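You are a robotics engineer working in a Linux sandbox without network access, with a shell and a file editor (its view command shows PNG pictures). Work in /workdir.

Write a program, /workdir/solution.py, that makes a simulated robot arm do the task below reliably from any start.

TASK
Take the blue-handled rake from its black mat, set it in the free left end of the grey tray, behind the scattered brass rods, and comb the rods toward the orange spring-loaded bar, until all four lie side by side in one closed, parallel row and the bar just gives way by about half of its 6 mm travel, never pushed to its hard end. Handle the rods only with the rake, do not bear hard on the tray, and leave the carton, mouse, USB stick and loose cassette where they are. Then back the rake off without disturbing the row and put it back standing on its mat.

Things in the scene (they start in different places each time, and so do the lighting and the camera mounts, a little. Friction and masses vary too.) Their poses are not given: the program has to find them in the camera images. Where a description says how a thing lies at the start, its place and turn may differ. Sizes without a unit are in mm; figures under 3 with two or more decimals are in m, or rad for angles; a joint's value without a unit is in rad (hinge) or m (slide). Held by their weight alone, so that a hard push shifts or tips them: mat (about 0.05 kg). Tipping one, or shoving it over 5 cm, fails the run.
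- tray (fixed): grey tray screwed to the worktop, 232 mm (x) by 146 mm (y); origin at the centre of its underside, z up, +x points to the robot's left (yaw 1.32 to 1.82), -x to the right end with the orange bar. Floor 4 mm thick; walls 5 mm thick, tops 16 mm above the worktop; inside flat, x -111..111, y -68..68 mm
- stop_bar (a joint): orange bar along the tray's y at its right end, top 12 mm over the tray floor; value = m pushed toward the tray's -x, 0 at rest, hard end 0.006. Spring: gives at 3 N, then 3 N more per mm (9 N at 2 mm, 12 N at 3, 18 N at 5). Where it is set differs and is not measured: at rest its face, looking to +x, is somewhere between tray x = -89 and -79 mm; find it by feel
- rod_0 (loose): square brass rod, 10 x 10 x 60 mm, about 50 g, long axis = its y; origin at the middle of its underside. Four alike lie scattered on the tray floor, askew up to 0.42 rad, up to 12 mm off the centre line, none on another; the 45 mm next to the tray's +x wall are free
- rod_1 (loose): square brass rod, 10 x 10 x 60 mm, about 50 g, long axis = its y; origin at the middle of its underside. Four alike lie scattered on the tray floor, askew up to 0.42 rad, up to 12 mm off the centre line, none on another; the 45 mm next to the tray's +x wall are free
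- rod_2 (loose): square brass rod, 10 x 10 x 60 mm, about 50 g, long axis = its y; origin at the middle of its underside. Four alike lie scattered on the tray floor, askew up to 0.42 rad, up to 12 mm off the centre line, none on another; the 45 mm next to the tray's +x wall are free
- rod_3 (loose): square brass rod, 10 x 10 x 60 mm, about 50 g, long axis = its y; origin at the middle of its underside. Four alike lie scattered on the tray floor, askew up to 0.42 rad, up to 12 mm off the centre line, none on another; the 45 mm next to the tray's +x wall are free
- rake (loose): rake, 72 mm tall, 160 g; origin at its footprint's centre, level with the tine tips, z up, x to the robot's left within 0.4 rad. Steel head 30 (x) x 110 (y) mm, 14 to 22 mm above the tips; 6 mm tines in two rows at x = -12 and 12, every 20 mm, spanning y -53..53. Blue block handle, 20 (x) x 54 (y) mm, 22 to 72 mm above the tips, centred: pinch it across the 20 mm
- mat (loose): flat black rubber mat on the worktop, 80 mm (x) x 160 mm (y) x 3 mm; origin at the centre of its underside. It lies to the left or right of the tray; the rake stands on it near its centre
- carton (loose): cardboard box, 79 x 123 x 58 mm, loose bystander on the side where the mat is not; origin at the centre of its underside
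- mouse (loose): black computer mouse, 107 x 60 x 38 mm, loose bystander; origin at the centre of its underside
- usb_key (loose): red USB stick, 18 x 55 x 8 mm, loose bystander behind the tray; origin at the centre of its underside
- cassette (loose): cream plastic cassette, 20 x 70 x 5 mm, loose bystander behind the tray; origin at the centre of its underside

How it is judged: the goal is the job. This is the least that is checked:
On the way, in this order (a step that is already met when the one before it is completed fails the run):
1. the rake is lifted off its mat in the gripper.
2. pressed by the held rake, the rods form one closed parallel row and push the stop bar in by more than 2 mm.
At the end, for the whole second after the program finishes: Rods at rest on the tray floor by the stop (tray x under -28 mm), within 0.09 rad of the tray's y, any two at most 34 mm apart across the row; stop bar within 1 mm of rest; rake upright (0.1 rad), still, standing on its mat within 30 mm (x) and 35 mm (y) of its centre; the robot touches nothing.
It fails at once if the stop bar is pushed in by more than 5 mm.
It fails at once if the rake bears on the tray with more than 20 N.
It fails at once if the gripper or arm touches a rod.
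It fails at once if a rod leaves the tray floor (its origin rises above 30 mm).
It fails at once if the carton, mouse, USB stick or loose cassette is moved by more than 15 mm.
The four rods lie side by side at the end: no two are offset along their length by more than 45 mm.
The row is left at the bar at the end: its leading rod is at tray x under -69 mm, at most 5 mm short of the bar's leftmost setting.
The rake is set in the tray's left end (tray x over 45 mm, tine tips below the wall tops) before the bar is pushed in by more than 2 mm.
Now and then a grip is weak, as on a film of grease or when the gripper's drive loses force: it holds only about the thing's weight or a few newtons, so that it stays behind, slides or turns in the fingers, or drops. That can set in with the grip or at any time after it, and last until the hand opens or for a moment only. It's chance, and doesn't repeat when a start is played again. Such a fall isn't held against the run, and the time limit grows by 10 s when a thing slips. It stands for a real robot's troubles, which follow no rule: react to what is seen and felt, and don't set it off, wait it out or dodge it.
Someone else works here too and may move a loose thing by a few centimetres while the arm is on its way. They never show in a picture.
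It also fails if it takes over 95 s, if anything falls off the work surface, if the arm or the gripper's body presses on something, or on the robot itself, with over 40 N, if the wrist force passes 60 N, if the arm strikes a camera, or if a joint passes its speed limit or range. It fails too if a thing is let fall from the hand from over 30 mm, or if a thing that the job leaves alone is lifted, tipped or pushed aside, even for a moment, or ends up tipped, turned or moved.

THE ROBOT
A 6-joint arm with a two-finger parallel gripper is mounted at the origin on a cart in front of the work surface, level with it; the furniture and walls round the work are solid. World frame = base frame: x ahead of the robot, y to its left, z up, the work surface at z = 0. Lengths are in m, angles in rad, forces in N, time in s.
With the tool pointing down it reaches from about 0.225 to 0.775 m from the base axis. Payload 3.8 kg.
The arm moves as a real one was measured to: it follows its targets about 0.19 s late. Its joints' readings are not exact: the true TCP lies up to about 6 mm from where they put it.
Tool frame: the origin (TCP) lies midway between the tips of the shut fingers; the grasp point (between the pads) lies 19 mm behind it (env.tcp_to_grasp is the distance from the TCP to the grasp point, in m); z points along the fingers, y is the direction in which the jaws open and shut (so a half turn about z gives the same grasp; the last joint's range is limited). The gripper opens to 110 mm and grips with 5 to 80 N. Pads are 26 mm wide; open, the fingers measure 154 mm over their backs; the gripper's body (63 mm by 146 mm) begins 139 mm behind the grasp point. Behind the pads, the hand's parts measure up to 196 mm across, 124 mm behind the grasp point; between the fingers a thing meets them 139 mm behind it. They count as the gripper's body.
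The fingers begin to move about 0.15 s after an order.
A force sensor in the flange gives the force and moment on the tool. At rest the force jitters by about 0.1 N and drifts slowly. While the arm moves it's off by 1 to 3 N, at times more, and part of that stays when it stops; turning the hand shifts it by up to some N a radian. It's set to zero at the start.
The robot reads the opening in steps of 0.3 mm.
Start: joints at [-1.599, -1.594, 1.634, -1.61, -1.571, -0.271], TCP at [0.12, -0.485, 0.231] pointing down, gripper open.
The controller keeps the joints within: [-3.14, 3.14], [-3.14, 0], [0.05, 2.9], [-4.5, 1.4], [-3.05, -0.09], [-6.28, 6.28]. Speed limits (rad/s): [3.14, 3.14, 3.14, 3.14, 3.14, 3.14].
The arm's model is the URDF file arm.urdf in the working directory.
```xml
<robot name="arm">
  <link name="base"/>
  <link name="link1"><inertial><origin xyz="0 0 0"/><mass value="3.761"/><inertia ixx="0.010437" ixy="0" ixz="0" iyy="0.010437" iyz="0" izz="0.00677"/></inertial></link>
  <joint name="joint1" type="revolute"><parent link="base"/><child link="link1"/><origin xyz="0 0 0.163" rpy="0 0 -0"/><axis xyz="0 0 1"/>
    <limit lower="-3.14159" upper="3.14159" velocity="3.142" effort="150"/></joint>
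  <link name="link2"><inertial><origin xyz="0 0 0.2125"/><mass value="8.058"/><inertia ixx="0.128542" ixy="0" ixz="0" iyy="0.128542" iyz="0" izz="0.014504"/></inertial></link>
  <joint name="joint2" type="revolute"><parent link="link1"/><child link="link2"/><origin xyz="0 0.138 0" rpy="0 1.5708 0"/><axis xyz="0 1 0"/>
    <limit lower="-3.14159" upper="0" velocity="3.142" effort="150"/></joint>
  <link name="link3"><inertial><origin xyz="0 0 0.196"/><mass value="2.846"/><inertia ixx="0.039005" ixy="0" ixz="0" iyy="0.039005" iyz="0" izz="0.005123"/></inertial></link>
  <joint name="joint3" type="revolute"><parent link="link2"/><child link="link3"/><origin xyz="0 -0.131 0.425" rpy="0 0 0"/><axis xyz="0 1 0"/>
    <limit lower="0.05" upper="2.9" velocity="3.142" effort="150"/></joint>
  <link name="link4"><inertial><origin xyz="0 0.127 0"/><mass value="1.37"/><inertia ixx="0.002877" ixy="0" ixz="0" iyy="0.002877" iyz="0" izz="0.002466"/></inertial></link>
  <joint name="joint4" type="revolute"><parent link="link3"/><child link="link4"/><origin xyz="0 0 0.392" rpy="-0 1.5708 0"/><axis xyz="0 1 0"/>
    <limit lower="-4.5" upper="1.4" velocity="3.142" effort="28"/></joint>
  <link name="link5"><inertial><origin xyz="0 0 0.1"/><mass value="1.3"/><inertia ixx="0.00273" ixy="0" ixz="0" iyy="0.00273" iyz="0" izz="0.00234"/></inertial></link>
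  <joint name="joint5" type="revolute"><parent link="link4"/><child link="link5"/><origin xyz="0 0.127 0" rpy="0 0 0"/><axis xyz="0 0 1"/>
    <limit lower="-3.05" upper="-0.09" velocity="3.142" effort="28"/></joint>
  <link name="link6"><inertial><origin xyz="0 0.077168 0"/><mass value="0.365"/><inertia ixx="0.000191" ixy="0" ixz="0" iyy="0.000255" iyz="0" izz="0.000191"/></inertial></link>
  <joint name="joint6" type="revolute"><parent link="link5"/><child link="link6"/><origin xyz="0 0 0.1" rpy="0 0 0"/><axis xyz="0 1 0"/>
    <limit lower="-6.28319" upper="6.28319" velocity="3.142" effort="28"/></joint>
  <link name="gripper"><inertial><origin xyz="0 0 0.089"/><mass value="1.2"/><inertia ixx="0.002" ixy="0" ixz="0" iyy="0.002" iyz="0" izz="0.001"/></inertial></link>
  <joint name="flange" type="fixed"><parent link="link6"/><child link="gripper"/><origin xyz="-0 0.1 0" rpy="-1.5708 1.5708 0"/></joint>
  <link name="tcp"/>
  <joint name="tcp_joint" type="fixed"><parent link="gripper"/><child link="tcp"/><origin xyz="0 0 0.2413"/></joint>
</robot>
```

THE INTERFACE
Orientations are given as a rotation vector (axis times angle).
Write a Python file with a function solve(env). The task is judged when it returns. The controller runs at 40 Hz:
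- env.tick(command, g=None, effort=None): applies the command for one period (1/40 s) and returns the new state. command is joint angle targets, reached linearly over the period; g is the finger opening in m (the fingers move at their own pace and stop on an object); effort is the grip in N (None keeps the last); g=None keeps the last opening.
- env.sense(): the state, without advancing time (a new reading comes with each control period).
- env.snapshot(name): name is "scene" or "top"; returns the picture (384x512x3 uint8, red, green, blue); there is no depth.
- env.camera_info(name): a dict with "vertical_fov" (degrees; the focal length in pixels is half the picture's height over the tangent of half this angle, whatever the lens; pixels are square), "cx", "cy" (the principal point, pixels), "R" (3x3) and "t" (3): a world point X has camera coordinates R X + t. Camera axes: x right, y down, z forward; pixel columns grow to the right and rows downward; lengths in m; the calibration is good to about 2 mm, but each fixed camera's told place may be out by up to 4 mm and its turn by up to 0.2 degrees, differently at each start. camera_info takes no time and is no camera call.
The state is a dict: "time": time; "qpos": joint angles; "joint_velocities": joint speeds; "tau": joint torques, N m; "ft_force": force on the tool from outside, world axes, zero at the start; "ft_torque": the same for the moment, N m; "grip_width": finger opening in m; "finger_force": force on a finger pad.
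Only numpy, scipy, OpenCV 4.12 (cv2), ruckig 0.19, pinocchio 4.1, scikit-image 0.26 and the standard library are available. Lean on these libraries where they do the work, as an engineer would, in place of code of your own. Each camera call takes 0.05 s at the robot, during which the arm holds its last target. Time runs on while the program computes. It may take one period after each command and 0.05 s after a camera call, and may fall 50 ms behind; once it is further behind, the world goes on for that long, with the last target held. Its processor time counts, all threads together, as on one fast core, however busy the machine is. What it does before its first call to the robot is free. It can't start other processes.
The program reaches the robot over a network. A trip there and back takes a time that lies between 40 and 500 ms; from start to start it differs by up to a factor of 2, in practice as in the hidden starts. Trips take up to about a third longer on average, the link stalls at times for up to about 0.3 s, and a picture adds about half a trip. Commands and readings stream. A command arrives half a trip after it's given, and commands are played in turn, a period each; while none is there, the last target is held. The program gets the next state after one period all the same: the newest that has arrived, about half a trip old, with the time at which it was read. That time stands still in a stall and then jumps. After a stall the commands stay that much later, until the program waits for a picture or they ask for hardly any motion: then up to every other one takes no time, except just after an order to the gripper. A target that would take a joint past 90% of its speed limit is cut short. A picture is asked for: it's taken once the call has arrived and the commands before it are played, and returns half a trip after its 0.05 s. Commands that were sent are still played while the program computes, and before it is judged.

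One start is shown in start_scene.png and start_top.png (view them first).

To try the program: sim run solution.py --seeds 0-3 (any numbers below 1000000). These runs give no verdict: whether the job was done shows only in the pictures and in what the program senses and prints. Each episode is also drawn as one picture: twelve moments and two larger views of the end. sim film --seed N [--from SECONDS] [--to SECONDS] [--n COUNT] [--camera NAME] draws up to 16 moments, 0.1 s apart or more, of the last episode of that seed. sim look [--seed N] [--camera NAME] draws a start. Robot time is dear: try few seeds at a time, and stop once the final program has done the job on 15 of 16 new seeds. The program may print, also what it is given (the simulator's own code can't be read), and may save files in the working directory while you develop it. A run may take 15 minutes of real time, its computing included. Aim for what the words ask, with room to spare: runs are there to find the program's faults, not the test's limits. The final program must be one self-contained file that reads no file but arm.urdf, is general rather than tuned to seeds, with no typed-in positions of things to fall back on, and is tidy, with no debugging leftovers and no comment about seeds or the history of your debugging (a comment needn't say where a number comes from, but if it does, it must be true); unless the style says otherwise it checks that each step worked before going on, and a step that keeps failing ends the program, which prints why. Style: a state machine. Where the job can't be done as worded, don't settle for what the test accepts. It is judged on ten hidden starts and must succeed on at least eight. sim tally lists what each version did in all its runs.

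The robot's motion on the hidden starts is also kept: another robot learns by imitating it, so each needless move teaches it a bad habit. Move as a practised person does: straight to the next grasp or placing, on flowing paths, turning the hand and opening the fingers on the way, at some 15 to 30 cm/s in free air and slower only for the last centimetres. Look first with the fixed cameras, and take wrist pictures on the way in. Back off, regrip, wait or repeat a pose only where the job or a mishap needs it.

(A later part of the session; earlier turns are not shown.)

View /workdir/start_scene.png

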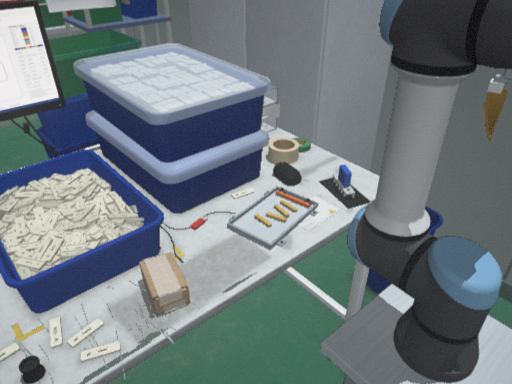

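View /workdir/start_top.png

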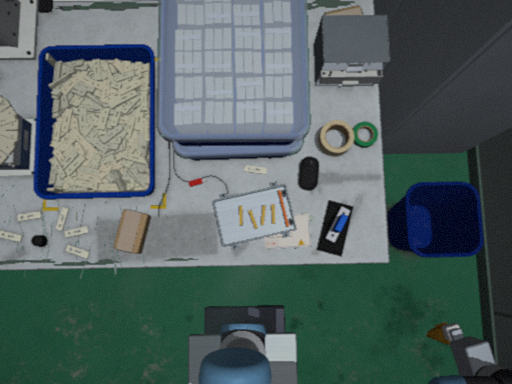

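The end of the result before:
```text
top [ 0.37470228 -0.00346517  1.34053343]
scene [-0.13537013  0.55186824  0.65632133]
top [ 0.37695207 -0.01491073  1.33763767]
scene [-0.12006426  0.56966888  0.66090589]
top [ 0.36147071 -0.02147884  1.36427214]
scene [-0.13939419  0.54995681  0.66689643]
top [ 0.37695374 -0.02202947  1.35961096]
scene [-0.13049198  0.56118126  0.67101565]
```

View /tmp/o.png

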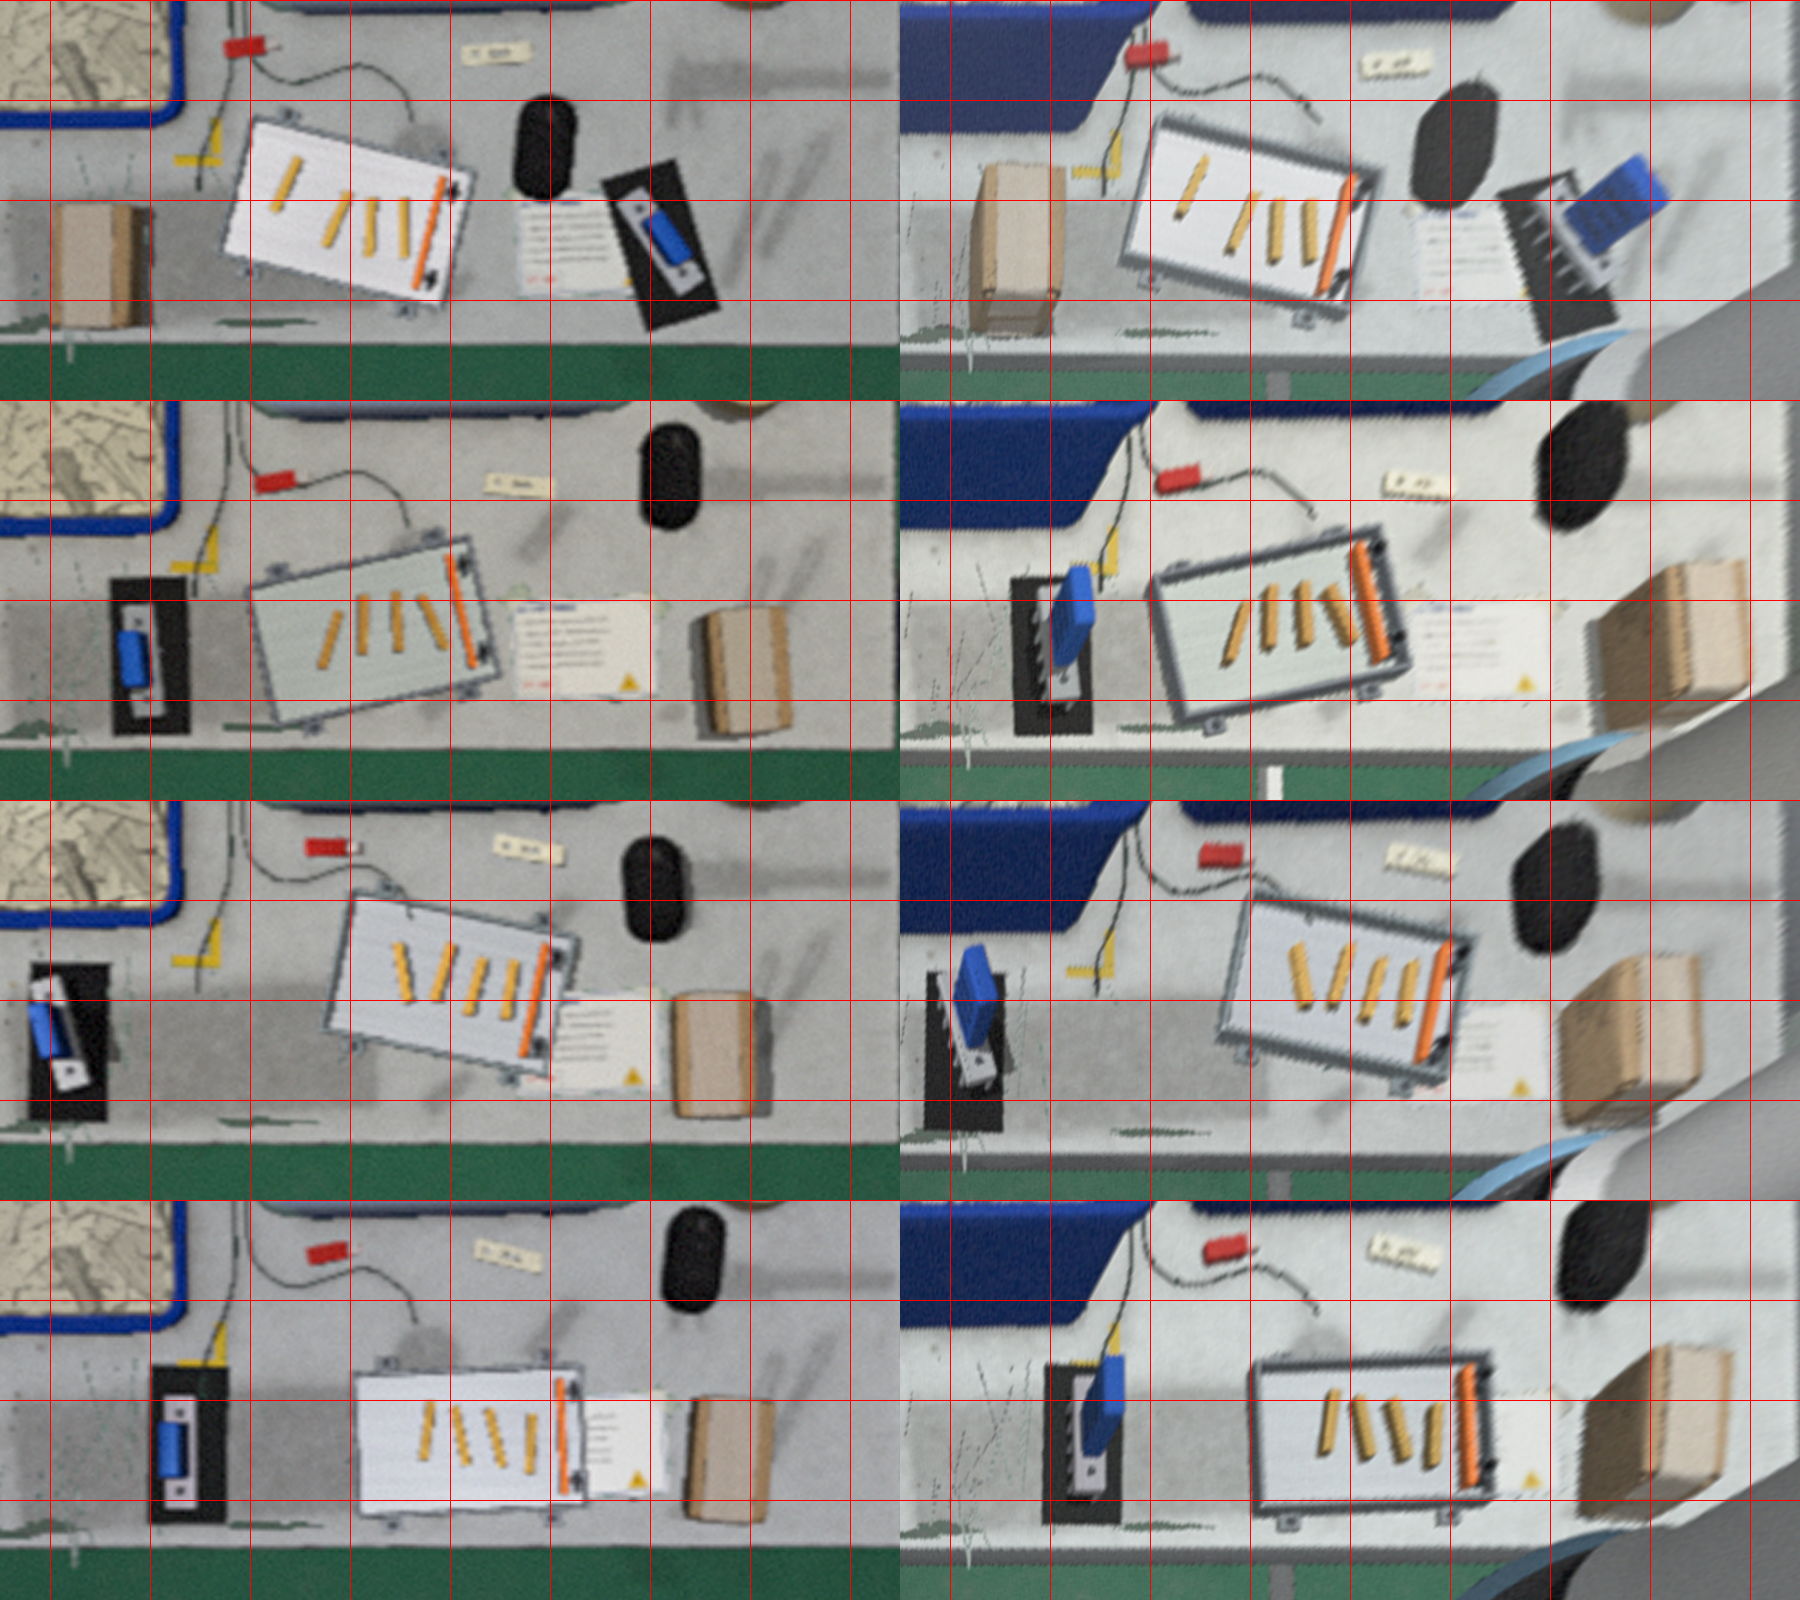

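```bash
cd /workdir; cat > /tmp/c.py <<'E'
import cv2,numpy as np
rows=[]
for s in range(12):
    im=cv2.imread(f'looks/scene_{s}.png').astype(float)
    b,g,r=cv2.split(cv2.GaussianBlur(im,(0,0),0.7))
    f1=np.clip((b-r)/(b+r+20)*400,0,255)
    f2=np.clip(((g-r)/(b-r+1e-3)).clip(0,1)*400,0,255)*(b-r>25)
    im2=cv2.imread(f'looks/top_{s}.png').astype(float)
    b,g,r=cv2.split(cv2.GaussianBlur(im2,(0,0),0.7))
    f3=np.clip(((g-r)/(b-r+1e-3)).clip(0,1)*400,0,255)*(b-r>25)
    sl=np.s_[140:320,90:400]
    rows.append(np.hstack([im[sl],cv2.merge([f2]*3)[sl],im2[sl],cv2.merge([f3]*3)[sl]]))
cv2.imwrite('/tmp/a.png',cv2.resize(np.vstack(rows[:6]),None,fx=1.5,fy=1.5))
cv2.imwrite('/tmp/b.png',cv2.resize(np.vstack(rows[6:]),None,fx=1.5,fy=1.5))
import pinocchio as pin
m=pin.buildModelFromUrdf('arm.urdf');d=m.createData()
pin.framesForwardKinematics(m,d,np.array([-1.599, -1.594, 1.634, -1.61, -1.571, -0.271]));print(d.oMf[m.getFrameId('tcp')])
E
python3 /tmp/c.py
```

View /tmp/a.png

View /tmp/b.png

```text
  R =
   -0.240414      0.97067 -0.000177363
     0.97067     0.240414   0.00080998
 0.000828864  2.25697e-05           -1
  p =  0.120298 -0.485138  0.230828

[ WARN:0@5.542] global loadsave.cpp:1063 imwrite_ Unsupported depth image for selected encoder is fallbacked to CV_8U.
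```

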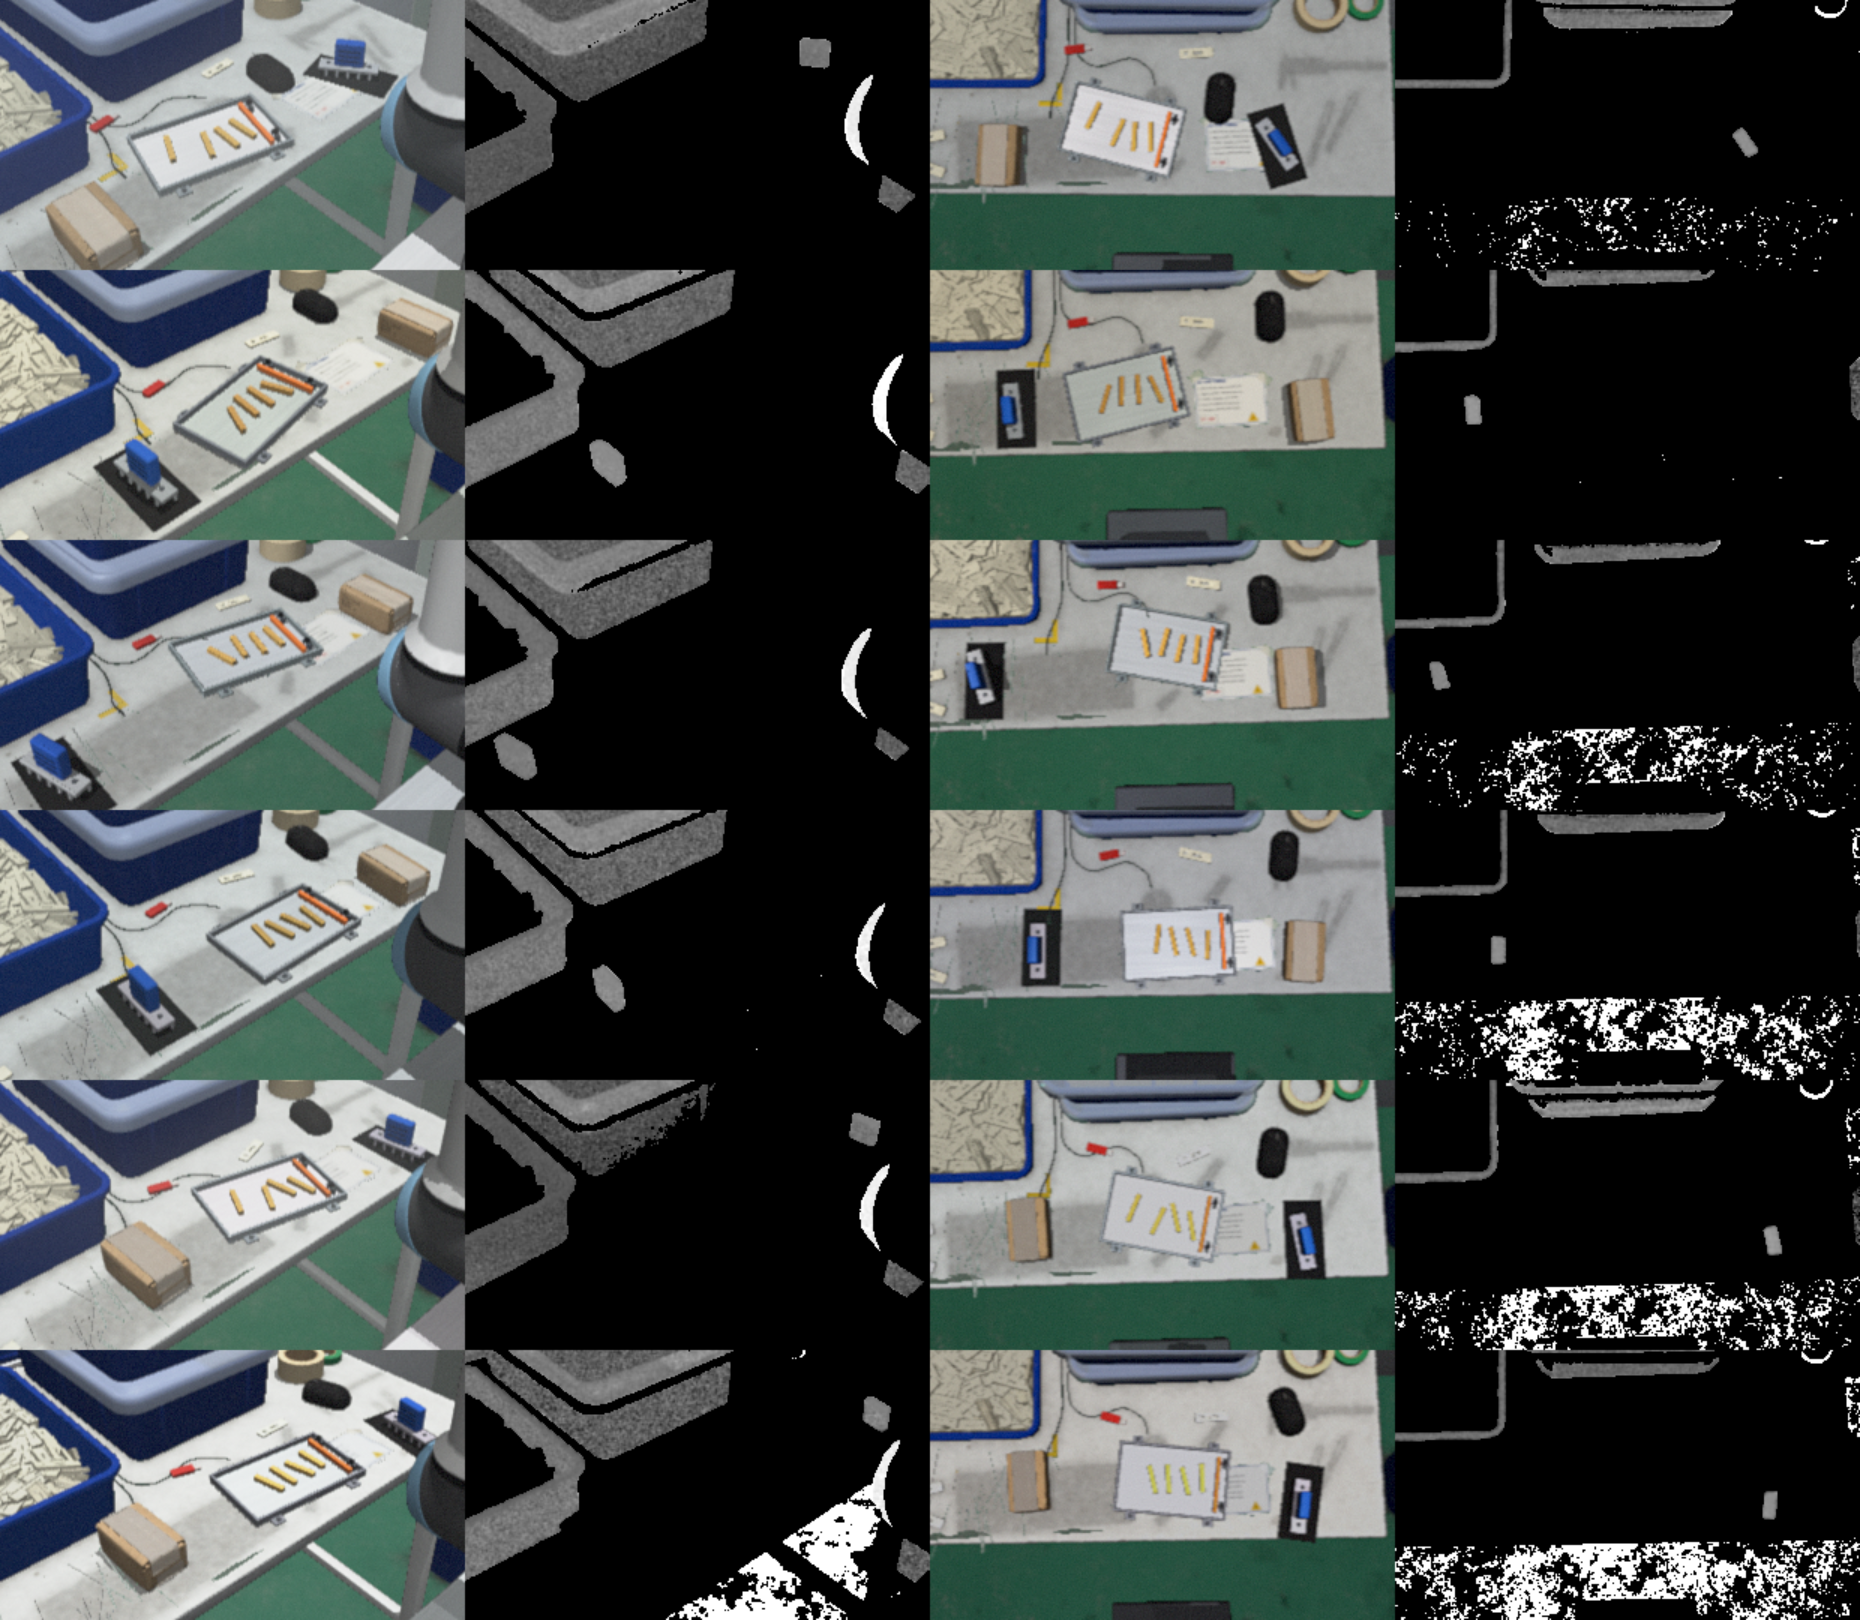

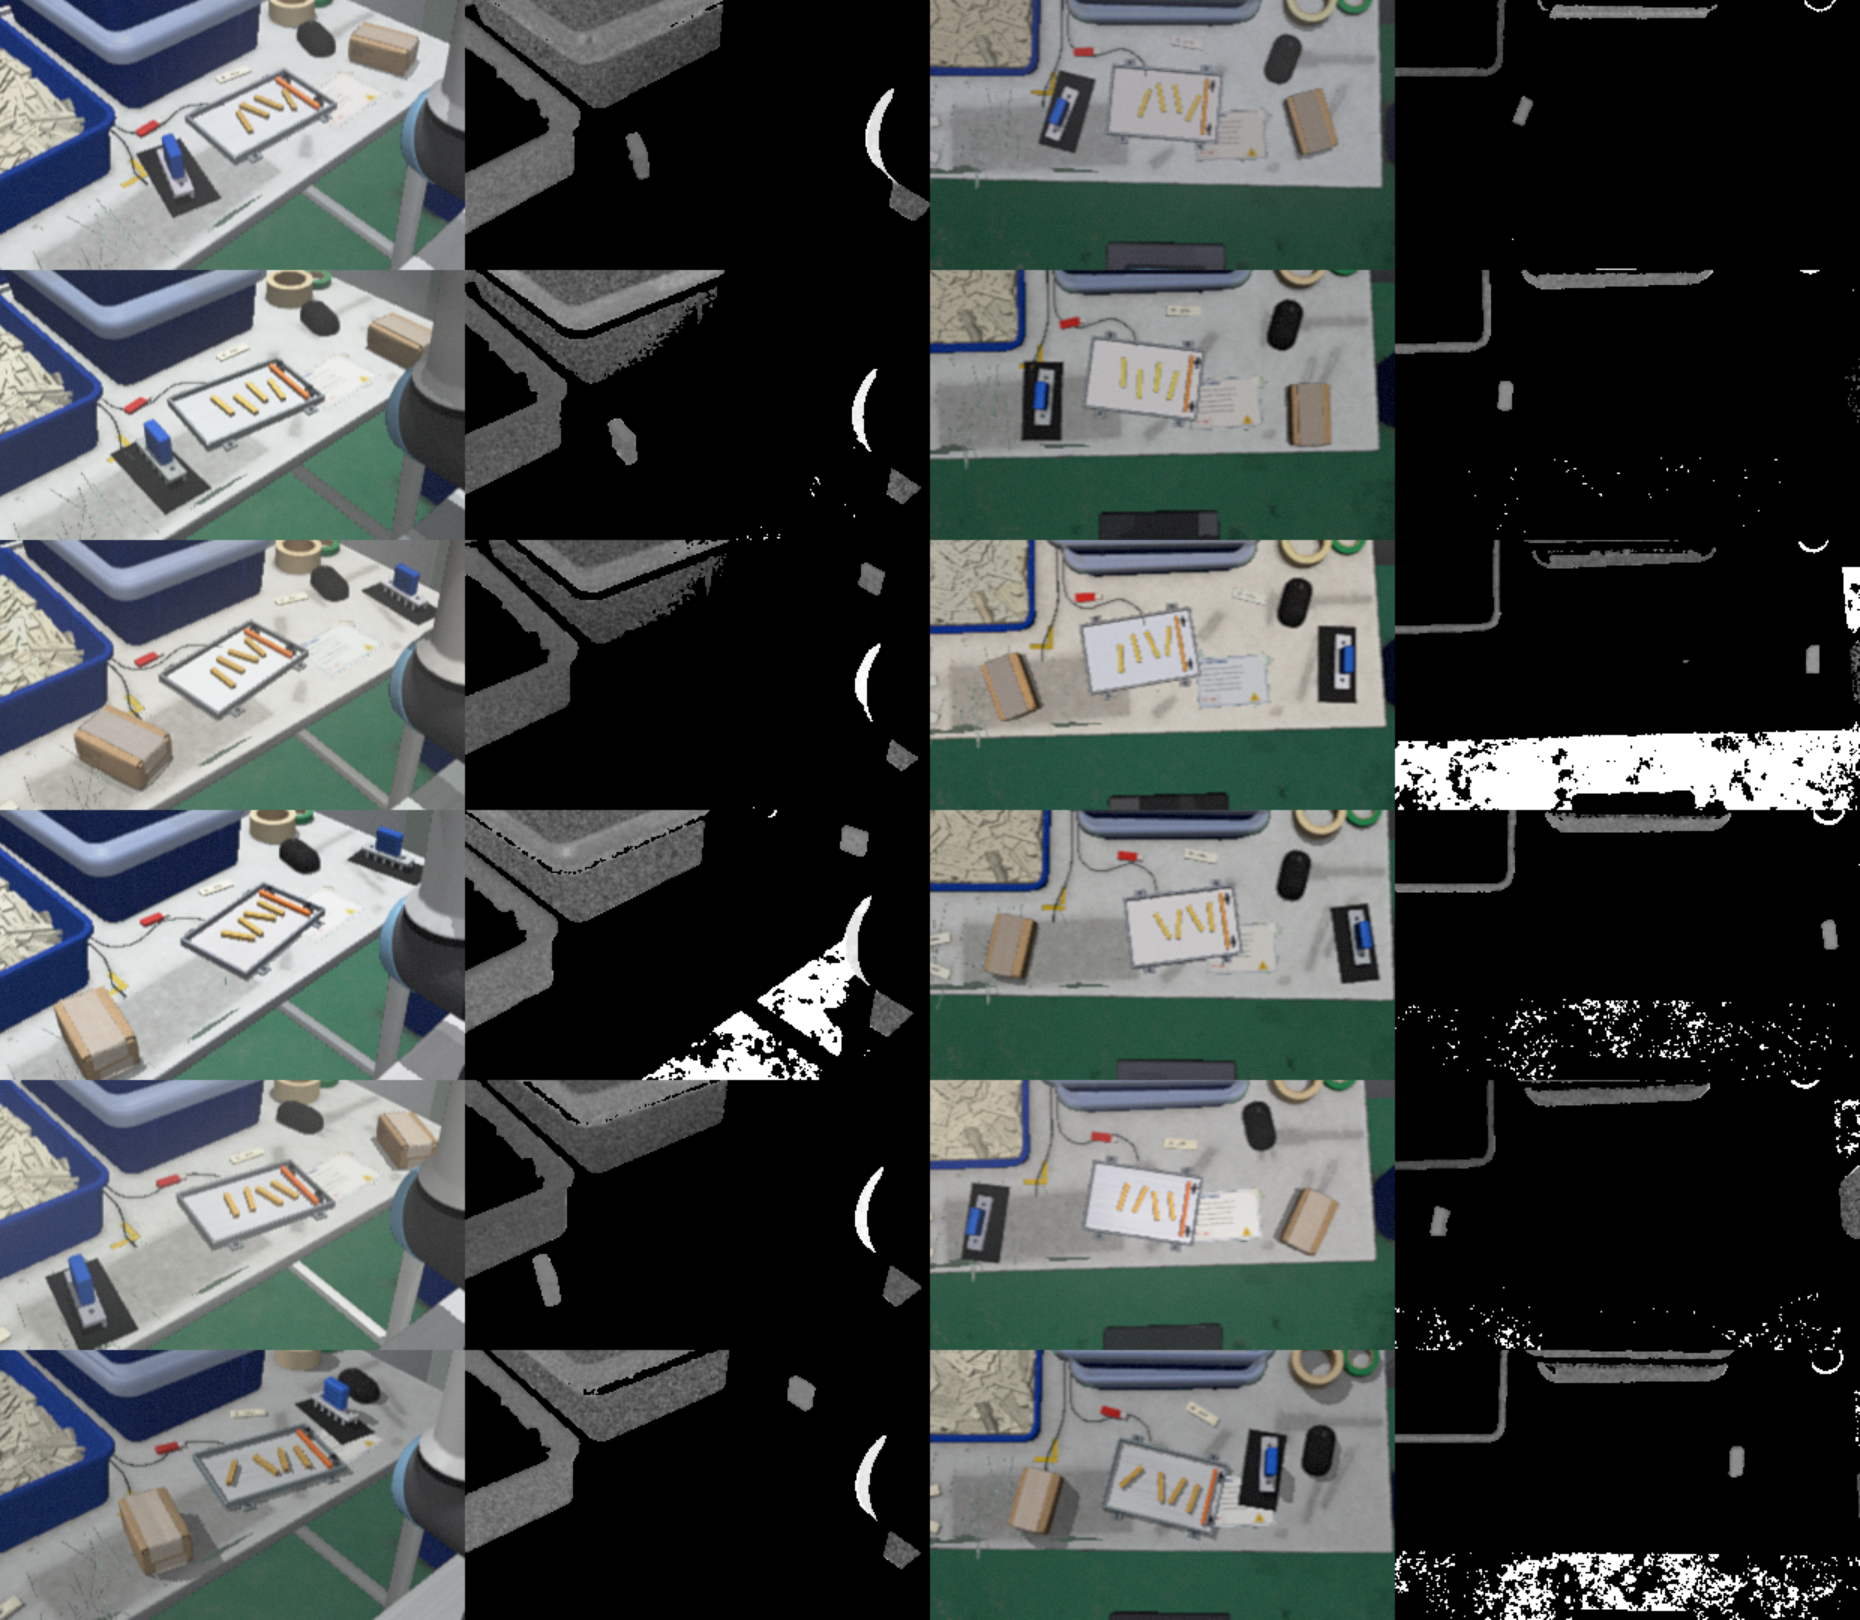

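```bash
cd /workdir; cat > vis.py <<'E'
import cv2
import numpy as np
from scipy.ndimage import map_coordinates
from scipy.optimize import least_squares
from scipy.spatial.transform import Rotation

cv2.setNumThreads(1)
TRAY_IN = np.array([0.111, 0.068]); WALL=0.005; FLOOR_Z=0.004; RIM_Z=0.016
MAT_HALF=np.array([0.04,0.08]); MAT_Z=0.003

def box(hx, hy, z0, z1):
    return np.array([[x, y, z] for x in (-hx, hx) for y in (-hy, hy) for z in (z0, z1)])
HANDLE = box(0.010, 0.027, 0.022, 0.072)

def place(points, pose, z=0.0):
    """Points of a thing with planar pose(s) (x, y, yaw), in the world."""
    pose = np.asarray(pose, float)[..., None]
    x, y, yaw = pose[..., 0, :], pose[..., 1, :], pose[..., 2, :]
    c, s = np.cos(yaw), np.sin(yaw)
    px, py, pz = np.asarray(points, float).T
    return np.stack([x + c * px - s * py, y + s * px + c * py, pz + z + 0 * x], -1)

def outline(hx, hy, z, n=(24, 16)):
    a, b = np.linspace(-0.92, 0.92, n[0]), np.linspace(-0.92, 0.92, n[1])
    return np.array([[hx * t, s * hy, z] for s in (-1, 1) for t in a] + [[s * hx, hy * t, z] for s in (-1, 1) for t in b])

class Camera:
    def __init__(self, info):
        self.R, self.t = np.array(info["R"]), np.array(info["t"])
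        self.f = 192 / np.tan(np.radians(info["vertical_fov"]) / 2)
        self.c = np.array([info["cx"], info["cy"]])
    def project(self, points):
        p = points @ self.R.T + self.t
        return self.f * p[..., :2] / p[..., 2:] + self.c
    def on_plane(self, pixels, z):
        uv = (np.asarray(pixels, float) - self.c) / self.f
        ray = np.concatenate([uv, np.ones_like(uv[..., :1])], -1) @ self.R
        eye = -self.R.T @ self.t
        return eye + ray * (z - eye[2]) / ray[..., 2:]
    def sample(self, image, points):
        uv = self.project(points)
        return map_coordinates(image, [uv[..., 1], uv[..., 0]], order=1, mode="nearest")

def search(score, pose, span, rounds=5, n=7):
    pose, span = np.array(pose, float), np.array(span, float)
    for _ in range(rounds):
        grid = np.stack(np.meshgrid(*[np.linspace(-1, 1, n)] * 3), -1).reshape(-1, 3)
        poses = pose + grid * span
        values = score(poses)
        pose, span, n = poses[values.argmax()], span * 2.0 / (n - 1), 5
    return pose, values.max()

def blobs(mask, low, high):
    n, labels, stats, _ = cv2.connectedComponentsWithStats(mask.astype(np.uint8))
    return [np.argwhere(labels == i)[:, ::-1] for i in range(1, n) if low <= stats[i, 4] <= high]

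def rectangle(xy):
    """Centre, yaw of the short side (near pi/2), width and length of an evenly filled rectangle."""
    values, axes = np.linalg.eigh(np.cov(xy.T))
    return xy.mean(0), np.arctan2(axes[1, 0], axes[0, 0]) % np.pi, *np.sqrt(12 * values)

def channels(image, blur=0.6):
    return cv2.split(cv2.GaussianBlur(image.astype(np.float32), (0, 0), blur))

def find_bar(cam, image):
    r, g, b = channels(image)
    found=[]
    for pix in blobs((r - b > 45) & (r - g > 0.85*(g - b)) & (g-b>8), 40, 500):
        centre, yaw, width, length = rectangle(cam.on_plane(pix, RIM_Z-0.002)[:, :2])
        if 0.09 < length < 0.15 and width < 0.025 and abs(yaw - np.pi / 2) < 0.4:
            found.append((width,np.array([*centre, yaw]),length))
    return found

def fit_tray(cam, image, guess, span):
    grey = cv2.cvtColor(image, cv2.COLOR_RGB2GRAY)
    lines = cv2.morphologyEx(grey, cv2.MORPH_BLACKHAT, np.ones((7, 7), np.uint8))
    lines = cv2.GaussianBlur(np.sqrt(lines.astype(np.float32)), (0, 0), 1.0)
    rim = outline(*(TRAY_IN + WALL / 2), 0.009)
    return search(lambda p: cam.sample(lines, place(rim, p)).mean(-1), guess, span, n=9)

def fit_mat(cam, image, guess, span):
    grey = cv2.GaussianBlur(image.max(-1).astype(np.float32), (0, 0), 0.8)
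    inner, outer = (outline(*(MAT_HALF + d), MAT_Z/2, (8, 16)) for d in (-0.003, 0.003))
    def score(p):
        a, b = cam.sample(grey, place(inner, p)), cam.sample(grey, place(outer, p))
        return np.clip((b - a) / 120, 0, 1).mean(-1)
    return search(score, guess, span, n=11)

def blueness(image):
    r, g, b = cv2.split(image.astype(np.float32))
    return b - np.maximum(r, g)

def hull_distance(corners, pixels):
    hull = corners[cv2.convexHull(corners.astype(np.float32), returnPoints=False)[:, 0]]
    edge = np.roll(hull, -1, 0) - hull
    normal = edge[:, ::-1] * [1, -1] / np.linalg.norm(edge, axis=1)[:, None]
    return (pixels @ normal.T - (hull * normal).sum(1)).max(1)

def fit_handle(cam, image, guess, z):
    blue = blueness(image)
    uv = cam.project(place(HANDLE, guess, z))
    lo, hi = (uv.min(0) - 8).astype(int), (uv.max(0) + 9).astype(int)
    pix = np.mgrid[lo[0]:hi[0], lo[1]:hi[1]].reshape(2, -1).T
    v = blue[pix[:, 1], pix[:, 0]]
    level = np.percentile(v[v > 25], 40)
    seen = np.clip((v-6) / (level-6), 0, 1)
    def residual(p):
        return np.clip(0.5 - hull_distance(cam.project(place(HANDLE, p, z)), pix) / 2.0, 0, 1) - seen
    fit = least_squares(residual, guess, x_scale=[0.002, 0.002, 0.05], diff_step=1e-4, max_nfev=20)
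    return fit.x, 2*fit.cost / seen.sum()
E
cat > t_vis.py <<'E'
from vis import *
import pickle,time,sys
d0=pickle.load(open('data/s0.pkl','rb'))
tiles=[]
for s in range(12):
    if s<4: d=pickle.load(open(f'data/s{s}.pkl','rb'))
    else: d=dict(d0,top=cv2.imread(f'looks/top_{s}.png')[...,::-1].copy())
    t0=time.time()
    top=Camera(d['top_info']);sc=Camera(d['scene_info'])
    bars=find_bar(top,d['top']); 
    if len(bars)!=1: print(s,'bars',bars); 
    if not bars: continue
    bar=bars[0][1]
    g=[*place([[0.089,0,0]],bar)[0,:2],bar[2]]
    tray,v=fit_tray(top,d['top'],g,[.01,.01,.06])
    hs=blobs(blueness(d['top'])>30,80,320)
    h=[rectangle(top.on_plane(p,0.065)[:,:2]) for p in hs]
    h=[x for x in h if .04<x[3]<.08 and .012<x[2]<.045]
    rake,e=fit_handle(top,d['top'],[*h[0][0],h[0][1]],MAT_Z)
    mat,m=fit_mat(top,d['top'],rake,[.025,.025,.4])
    np.set_printoptions(precision=4,suppress=True)
    print(s,len(h),'bar',np.round(bars[0][0],4),np.round(bars[0][2],4),round(bar[2]-tray[2],3),'tray',tray,round(v,2),'rake',rake,round(e,3),'mat',mat,round(m,2),round(time.time()-t0,3))
    views=[(top,d['top'],tray,rake,mat)]
    if s<4:
        t2,v=fit_tray(sc,d['scene'],tray,[.016,.016,.04]);r2,e=fit_handle(sc,d['scene'],rake+[*(t2-tray)[:2],0],MAT_Z);m2,m=fit_mat(sc,d['scene'],mat,[.02,.02,.1])
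        print('    scene',t2-tray,round(v,2),r2-rake,round(e,3),m2-mat,round(m,2),round(time.time()-t0,3))
        views.append((sc,d['scene'],t2,r2,m2))
    for c,im,tr,rk,mt in views:
        k=3;o=cv2.resize(im,None,fx=k,fy=k,interpolation=cv2.INTER_CUBIC)
        for P in (place(outline(.1135,.0705,.009),tr),place(HANDLE,rk,MAT_Z),place(outline(.04,.08,.0015),mt)):
            for u in c.project(P): cv2.circle(o,tuple(np.round((u+.5)*k-.5).astype(int)),1,(255,0,0),-1)
        ctr=c.project(np.array([.48,(tr[1]+rk[1])/2,0]))*k
        tiles.append(cv2.getRectSubPix(o,(600,330),tuple(ctr)))
while len(tiles)%3: tiles.append(tiles[0]*0)
cv2.imwrite('/tmp/a.png',np.vstack([np.hstack(tiles[i:i+3]) for i in range(0,len(tiles),3)])[...,::-1])
E
python3 t_vis.py
```

View /tmp/a.png

```text
0 1 bar 0.0101 0.1166 -0.001 tray [0.4864 0.1021 1.3281] 3.89 rake [ 0.4592 -0.2091  2.1731] 0.087 mat [ 0.4551 -0.211   1.8631] 0.7 0.335
    scene [-0.0085  0.0023 -0.0069] 7.7 [-0.0096  0.0015  0.0258] 0.059 [-0.009   0.0008 -0.0025] 0.47 0.453
1 1 bar 0.0105 0.1171 -0.001 tray [0.4672 0.0782 1.7966] 6.03 rake [0.439  0.3052 1.6762] 0.144 mat [0.4443 0.3008 1.5912] 0.6 0.159
    scene [ 0.0015 -0.0015 -0.0025] 9.49 [ 0.0019 -0.0058 -0.0928] 0.124 [ 0.0023 -0.003   0.0088] 0.73 0.245
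2 1 bar 0.0108 0.1142 0.004 tray [ 0.516  -0.0003  1.3594] 5.49 rake [0.466  0.388  1.8845] 0.289 mat [0.4582 0.3827 1.5545] 0.51 0.161
    scene [-0.0088  0.011   0.    ] 8.03 [-0.0078 -0.0001 -0.1087] 0.288 [-0.0073  0.0025 -0.0025] 0.69 0.256
3 bars [(np.float64(0.009491375457128625), array([ 0.4629, -0.1114,  1.6139]), np.float64(0.11467515405530365)), (np.float64(0.009233621681233562), array([ 0.4456, -0.2479,  1.5008]), np.float64(0.1179525127689425))]
3 1 bar 0.0095 0.1147 -0.001 tray [ 0.4586 -0.0172  1.6148] 4.67 rake [0.4472 0.2675 1.5774] 0.165 mat [0.4554 0.2628 1.5424] 0.58 0.079
    scene [ 0.0022  0.003  -0.0012] 9.21 [ 0.0024  0.0016 -0.0746] 0.103 [0.0022 0.0037 0.0075] 0.68 0.159
4 1 bar 0.0093 0.1176 0.002 tray [0.4732 0.0217 1.3901] 5.35 rake [ 0.4238 -0.2619  1.7638] 0.145 mat [ 0.4276 -0.2657  1.5988] 0.69 0.117
5 bars [(np.float64(0.017915220405874465), array([0.4868, 0.2692, 1.6512]), np.float64(0.11372356489660924)), (np.float64(0.007665370880024336), array([0.478 , 0.3293, 1.6622]), np.float64(0.11056488476971417)), (np.float64(0.008863755133724668), array([ 0.479 , -0.088 ,  1.4865]), np.float64(0.11183941685853167))]
5 1 bar 0.0179 0.1137 0.007 tray [0.4871 0.3698 1.6446] 3.38 rake [ 0.4347 -0.257   1.4656] 0.194 mat [ 0.4422 -0.2592  1.4256] 0.63 0.122
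6 1 bar 0.0062 0.1128 -0.001 tray [ 0.4781 -0.1594  1.8466] 2.21 rake [0.5179 0.2272 1.2157] 0.256 mat [0.5238 0.2181 1.3157] 0.47 0.111
7 1 bar 0.0091 0.1181 0.0 tray [0.5296 0.0607 1.452 ] 4.89 rake [0.4899 0.2616 1.5281] 0.166 mat [0.484  0.2676 1.5731] 0.6 0.15
8 bars [(np.float64(0.018488897463637542), array([0.4609, 0.3045, 1.9455]), np.float64(0.11744211113627089)), (np.float64(0.010196397435003337), array([0.4405, 0.3641, 1.9595]), np.float64(0.11416535259690928))]
8 1 bar 0.0185 0.1174 0.052 tray [0.437 0.402 1.894] 3.89 rake [ 0.5041 -0.3432  1.5273] 0.35 mat [ 0.5003 -0.3345  1.5373] 0.76 0.1
9 bars []
10 1 bar 0.0092 0.1134 0.0 tray [0.5002 0.0635 1.4235] 5.25 rake [0.4574 0.3879 1.4236] 0.218 mat [0.4589 0.3829 1.4736] 0.46 0.141
11 1 bar 0.01 0.1131 -0.008 tray [0.471  0.0166 1.3348] 5.88 rake [ 0.5203 -0.1934  1.4868] 0.077 mat [ 0.5088 -0.1824  1.4168] 0.65 0.164
```

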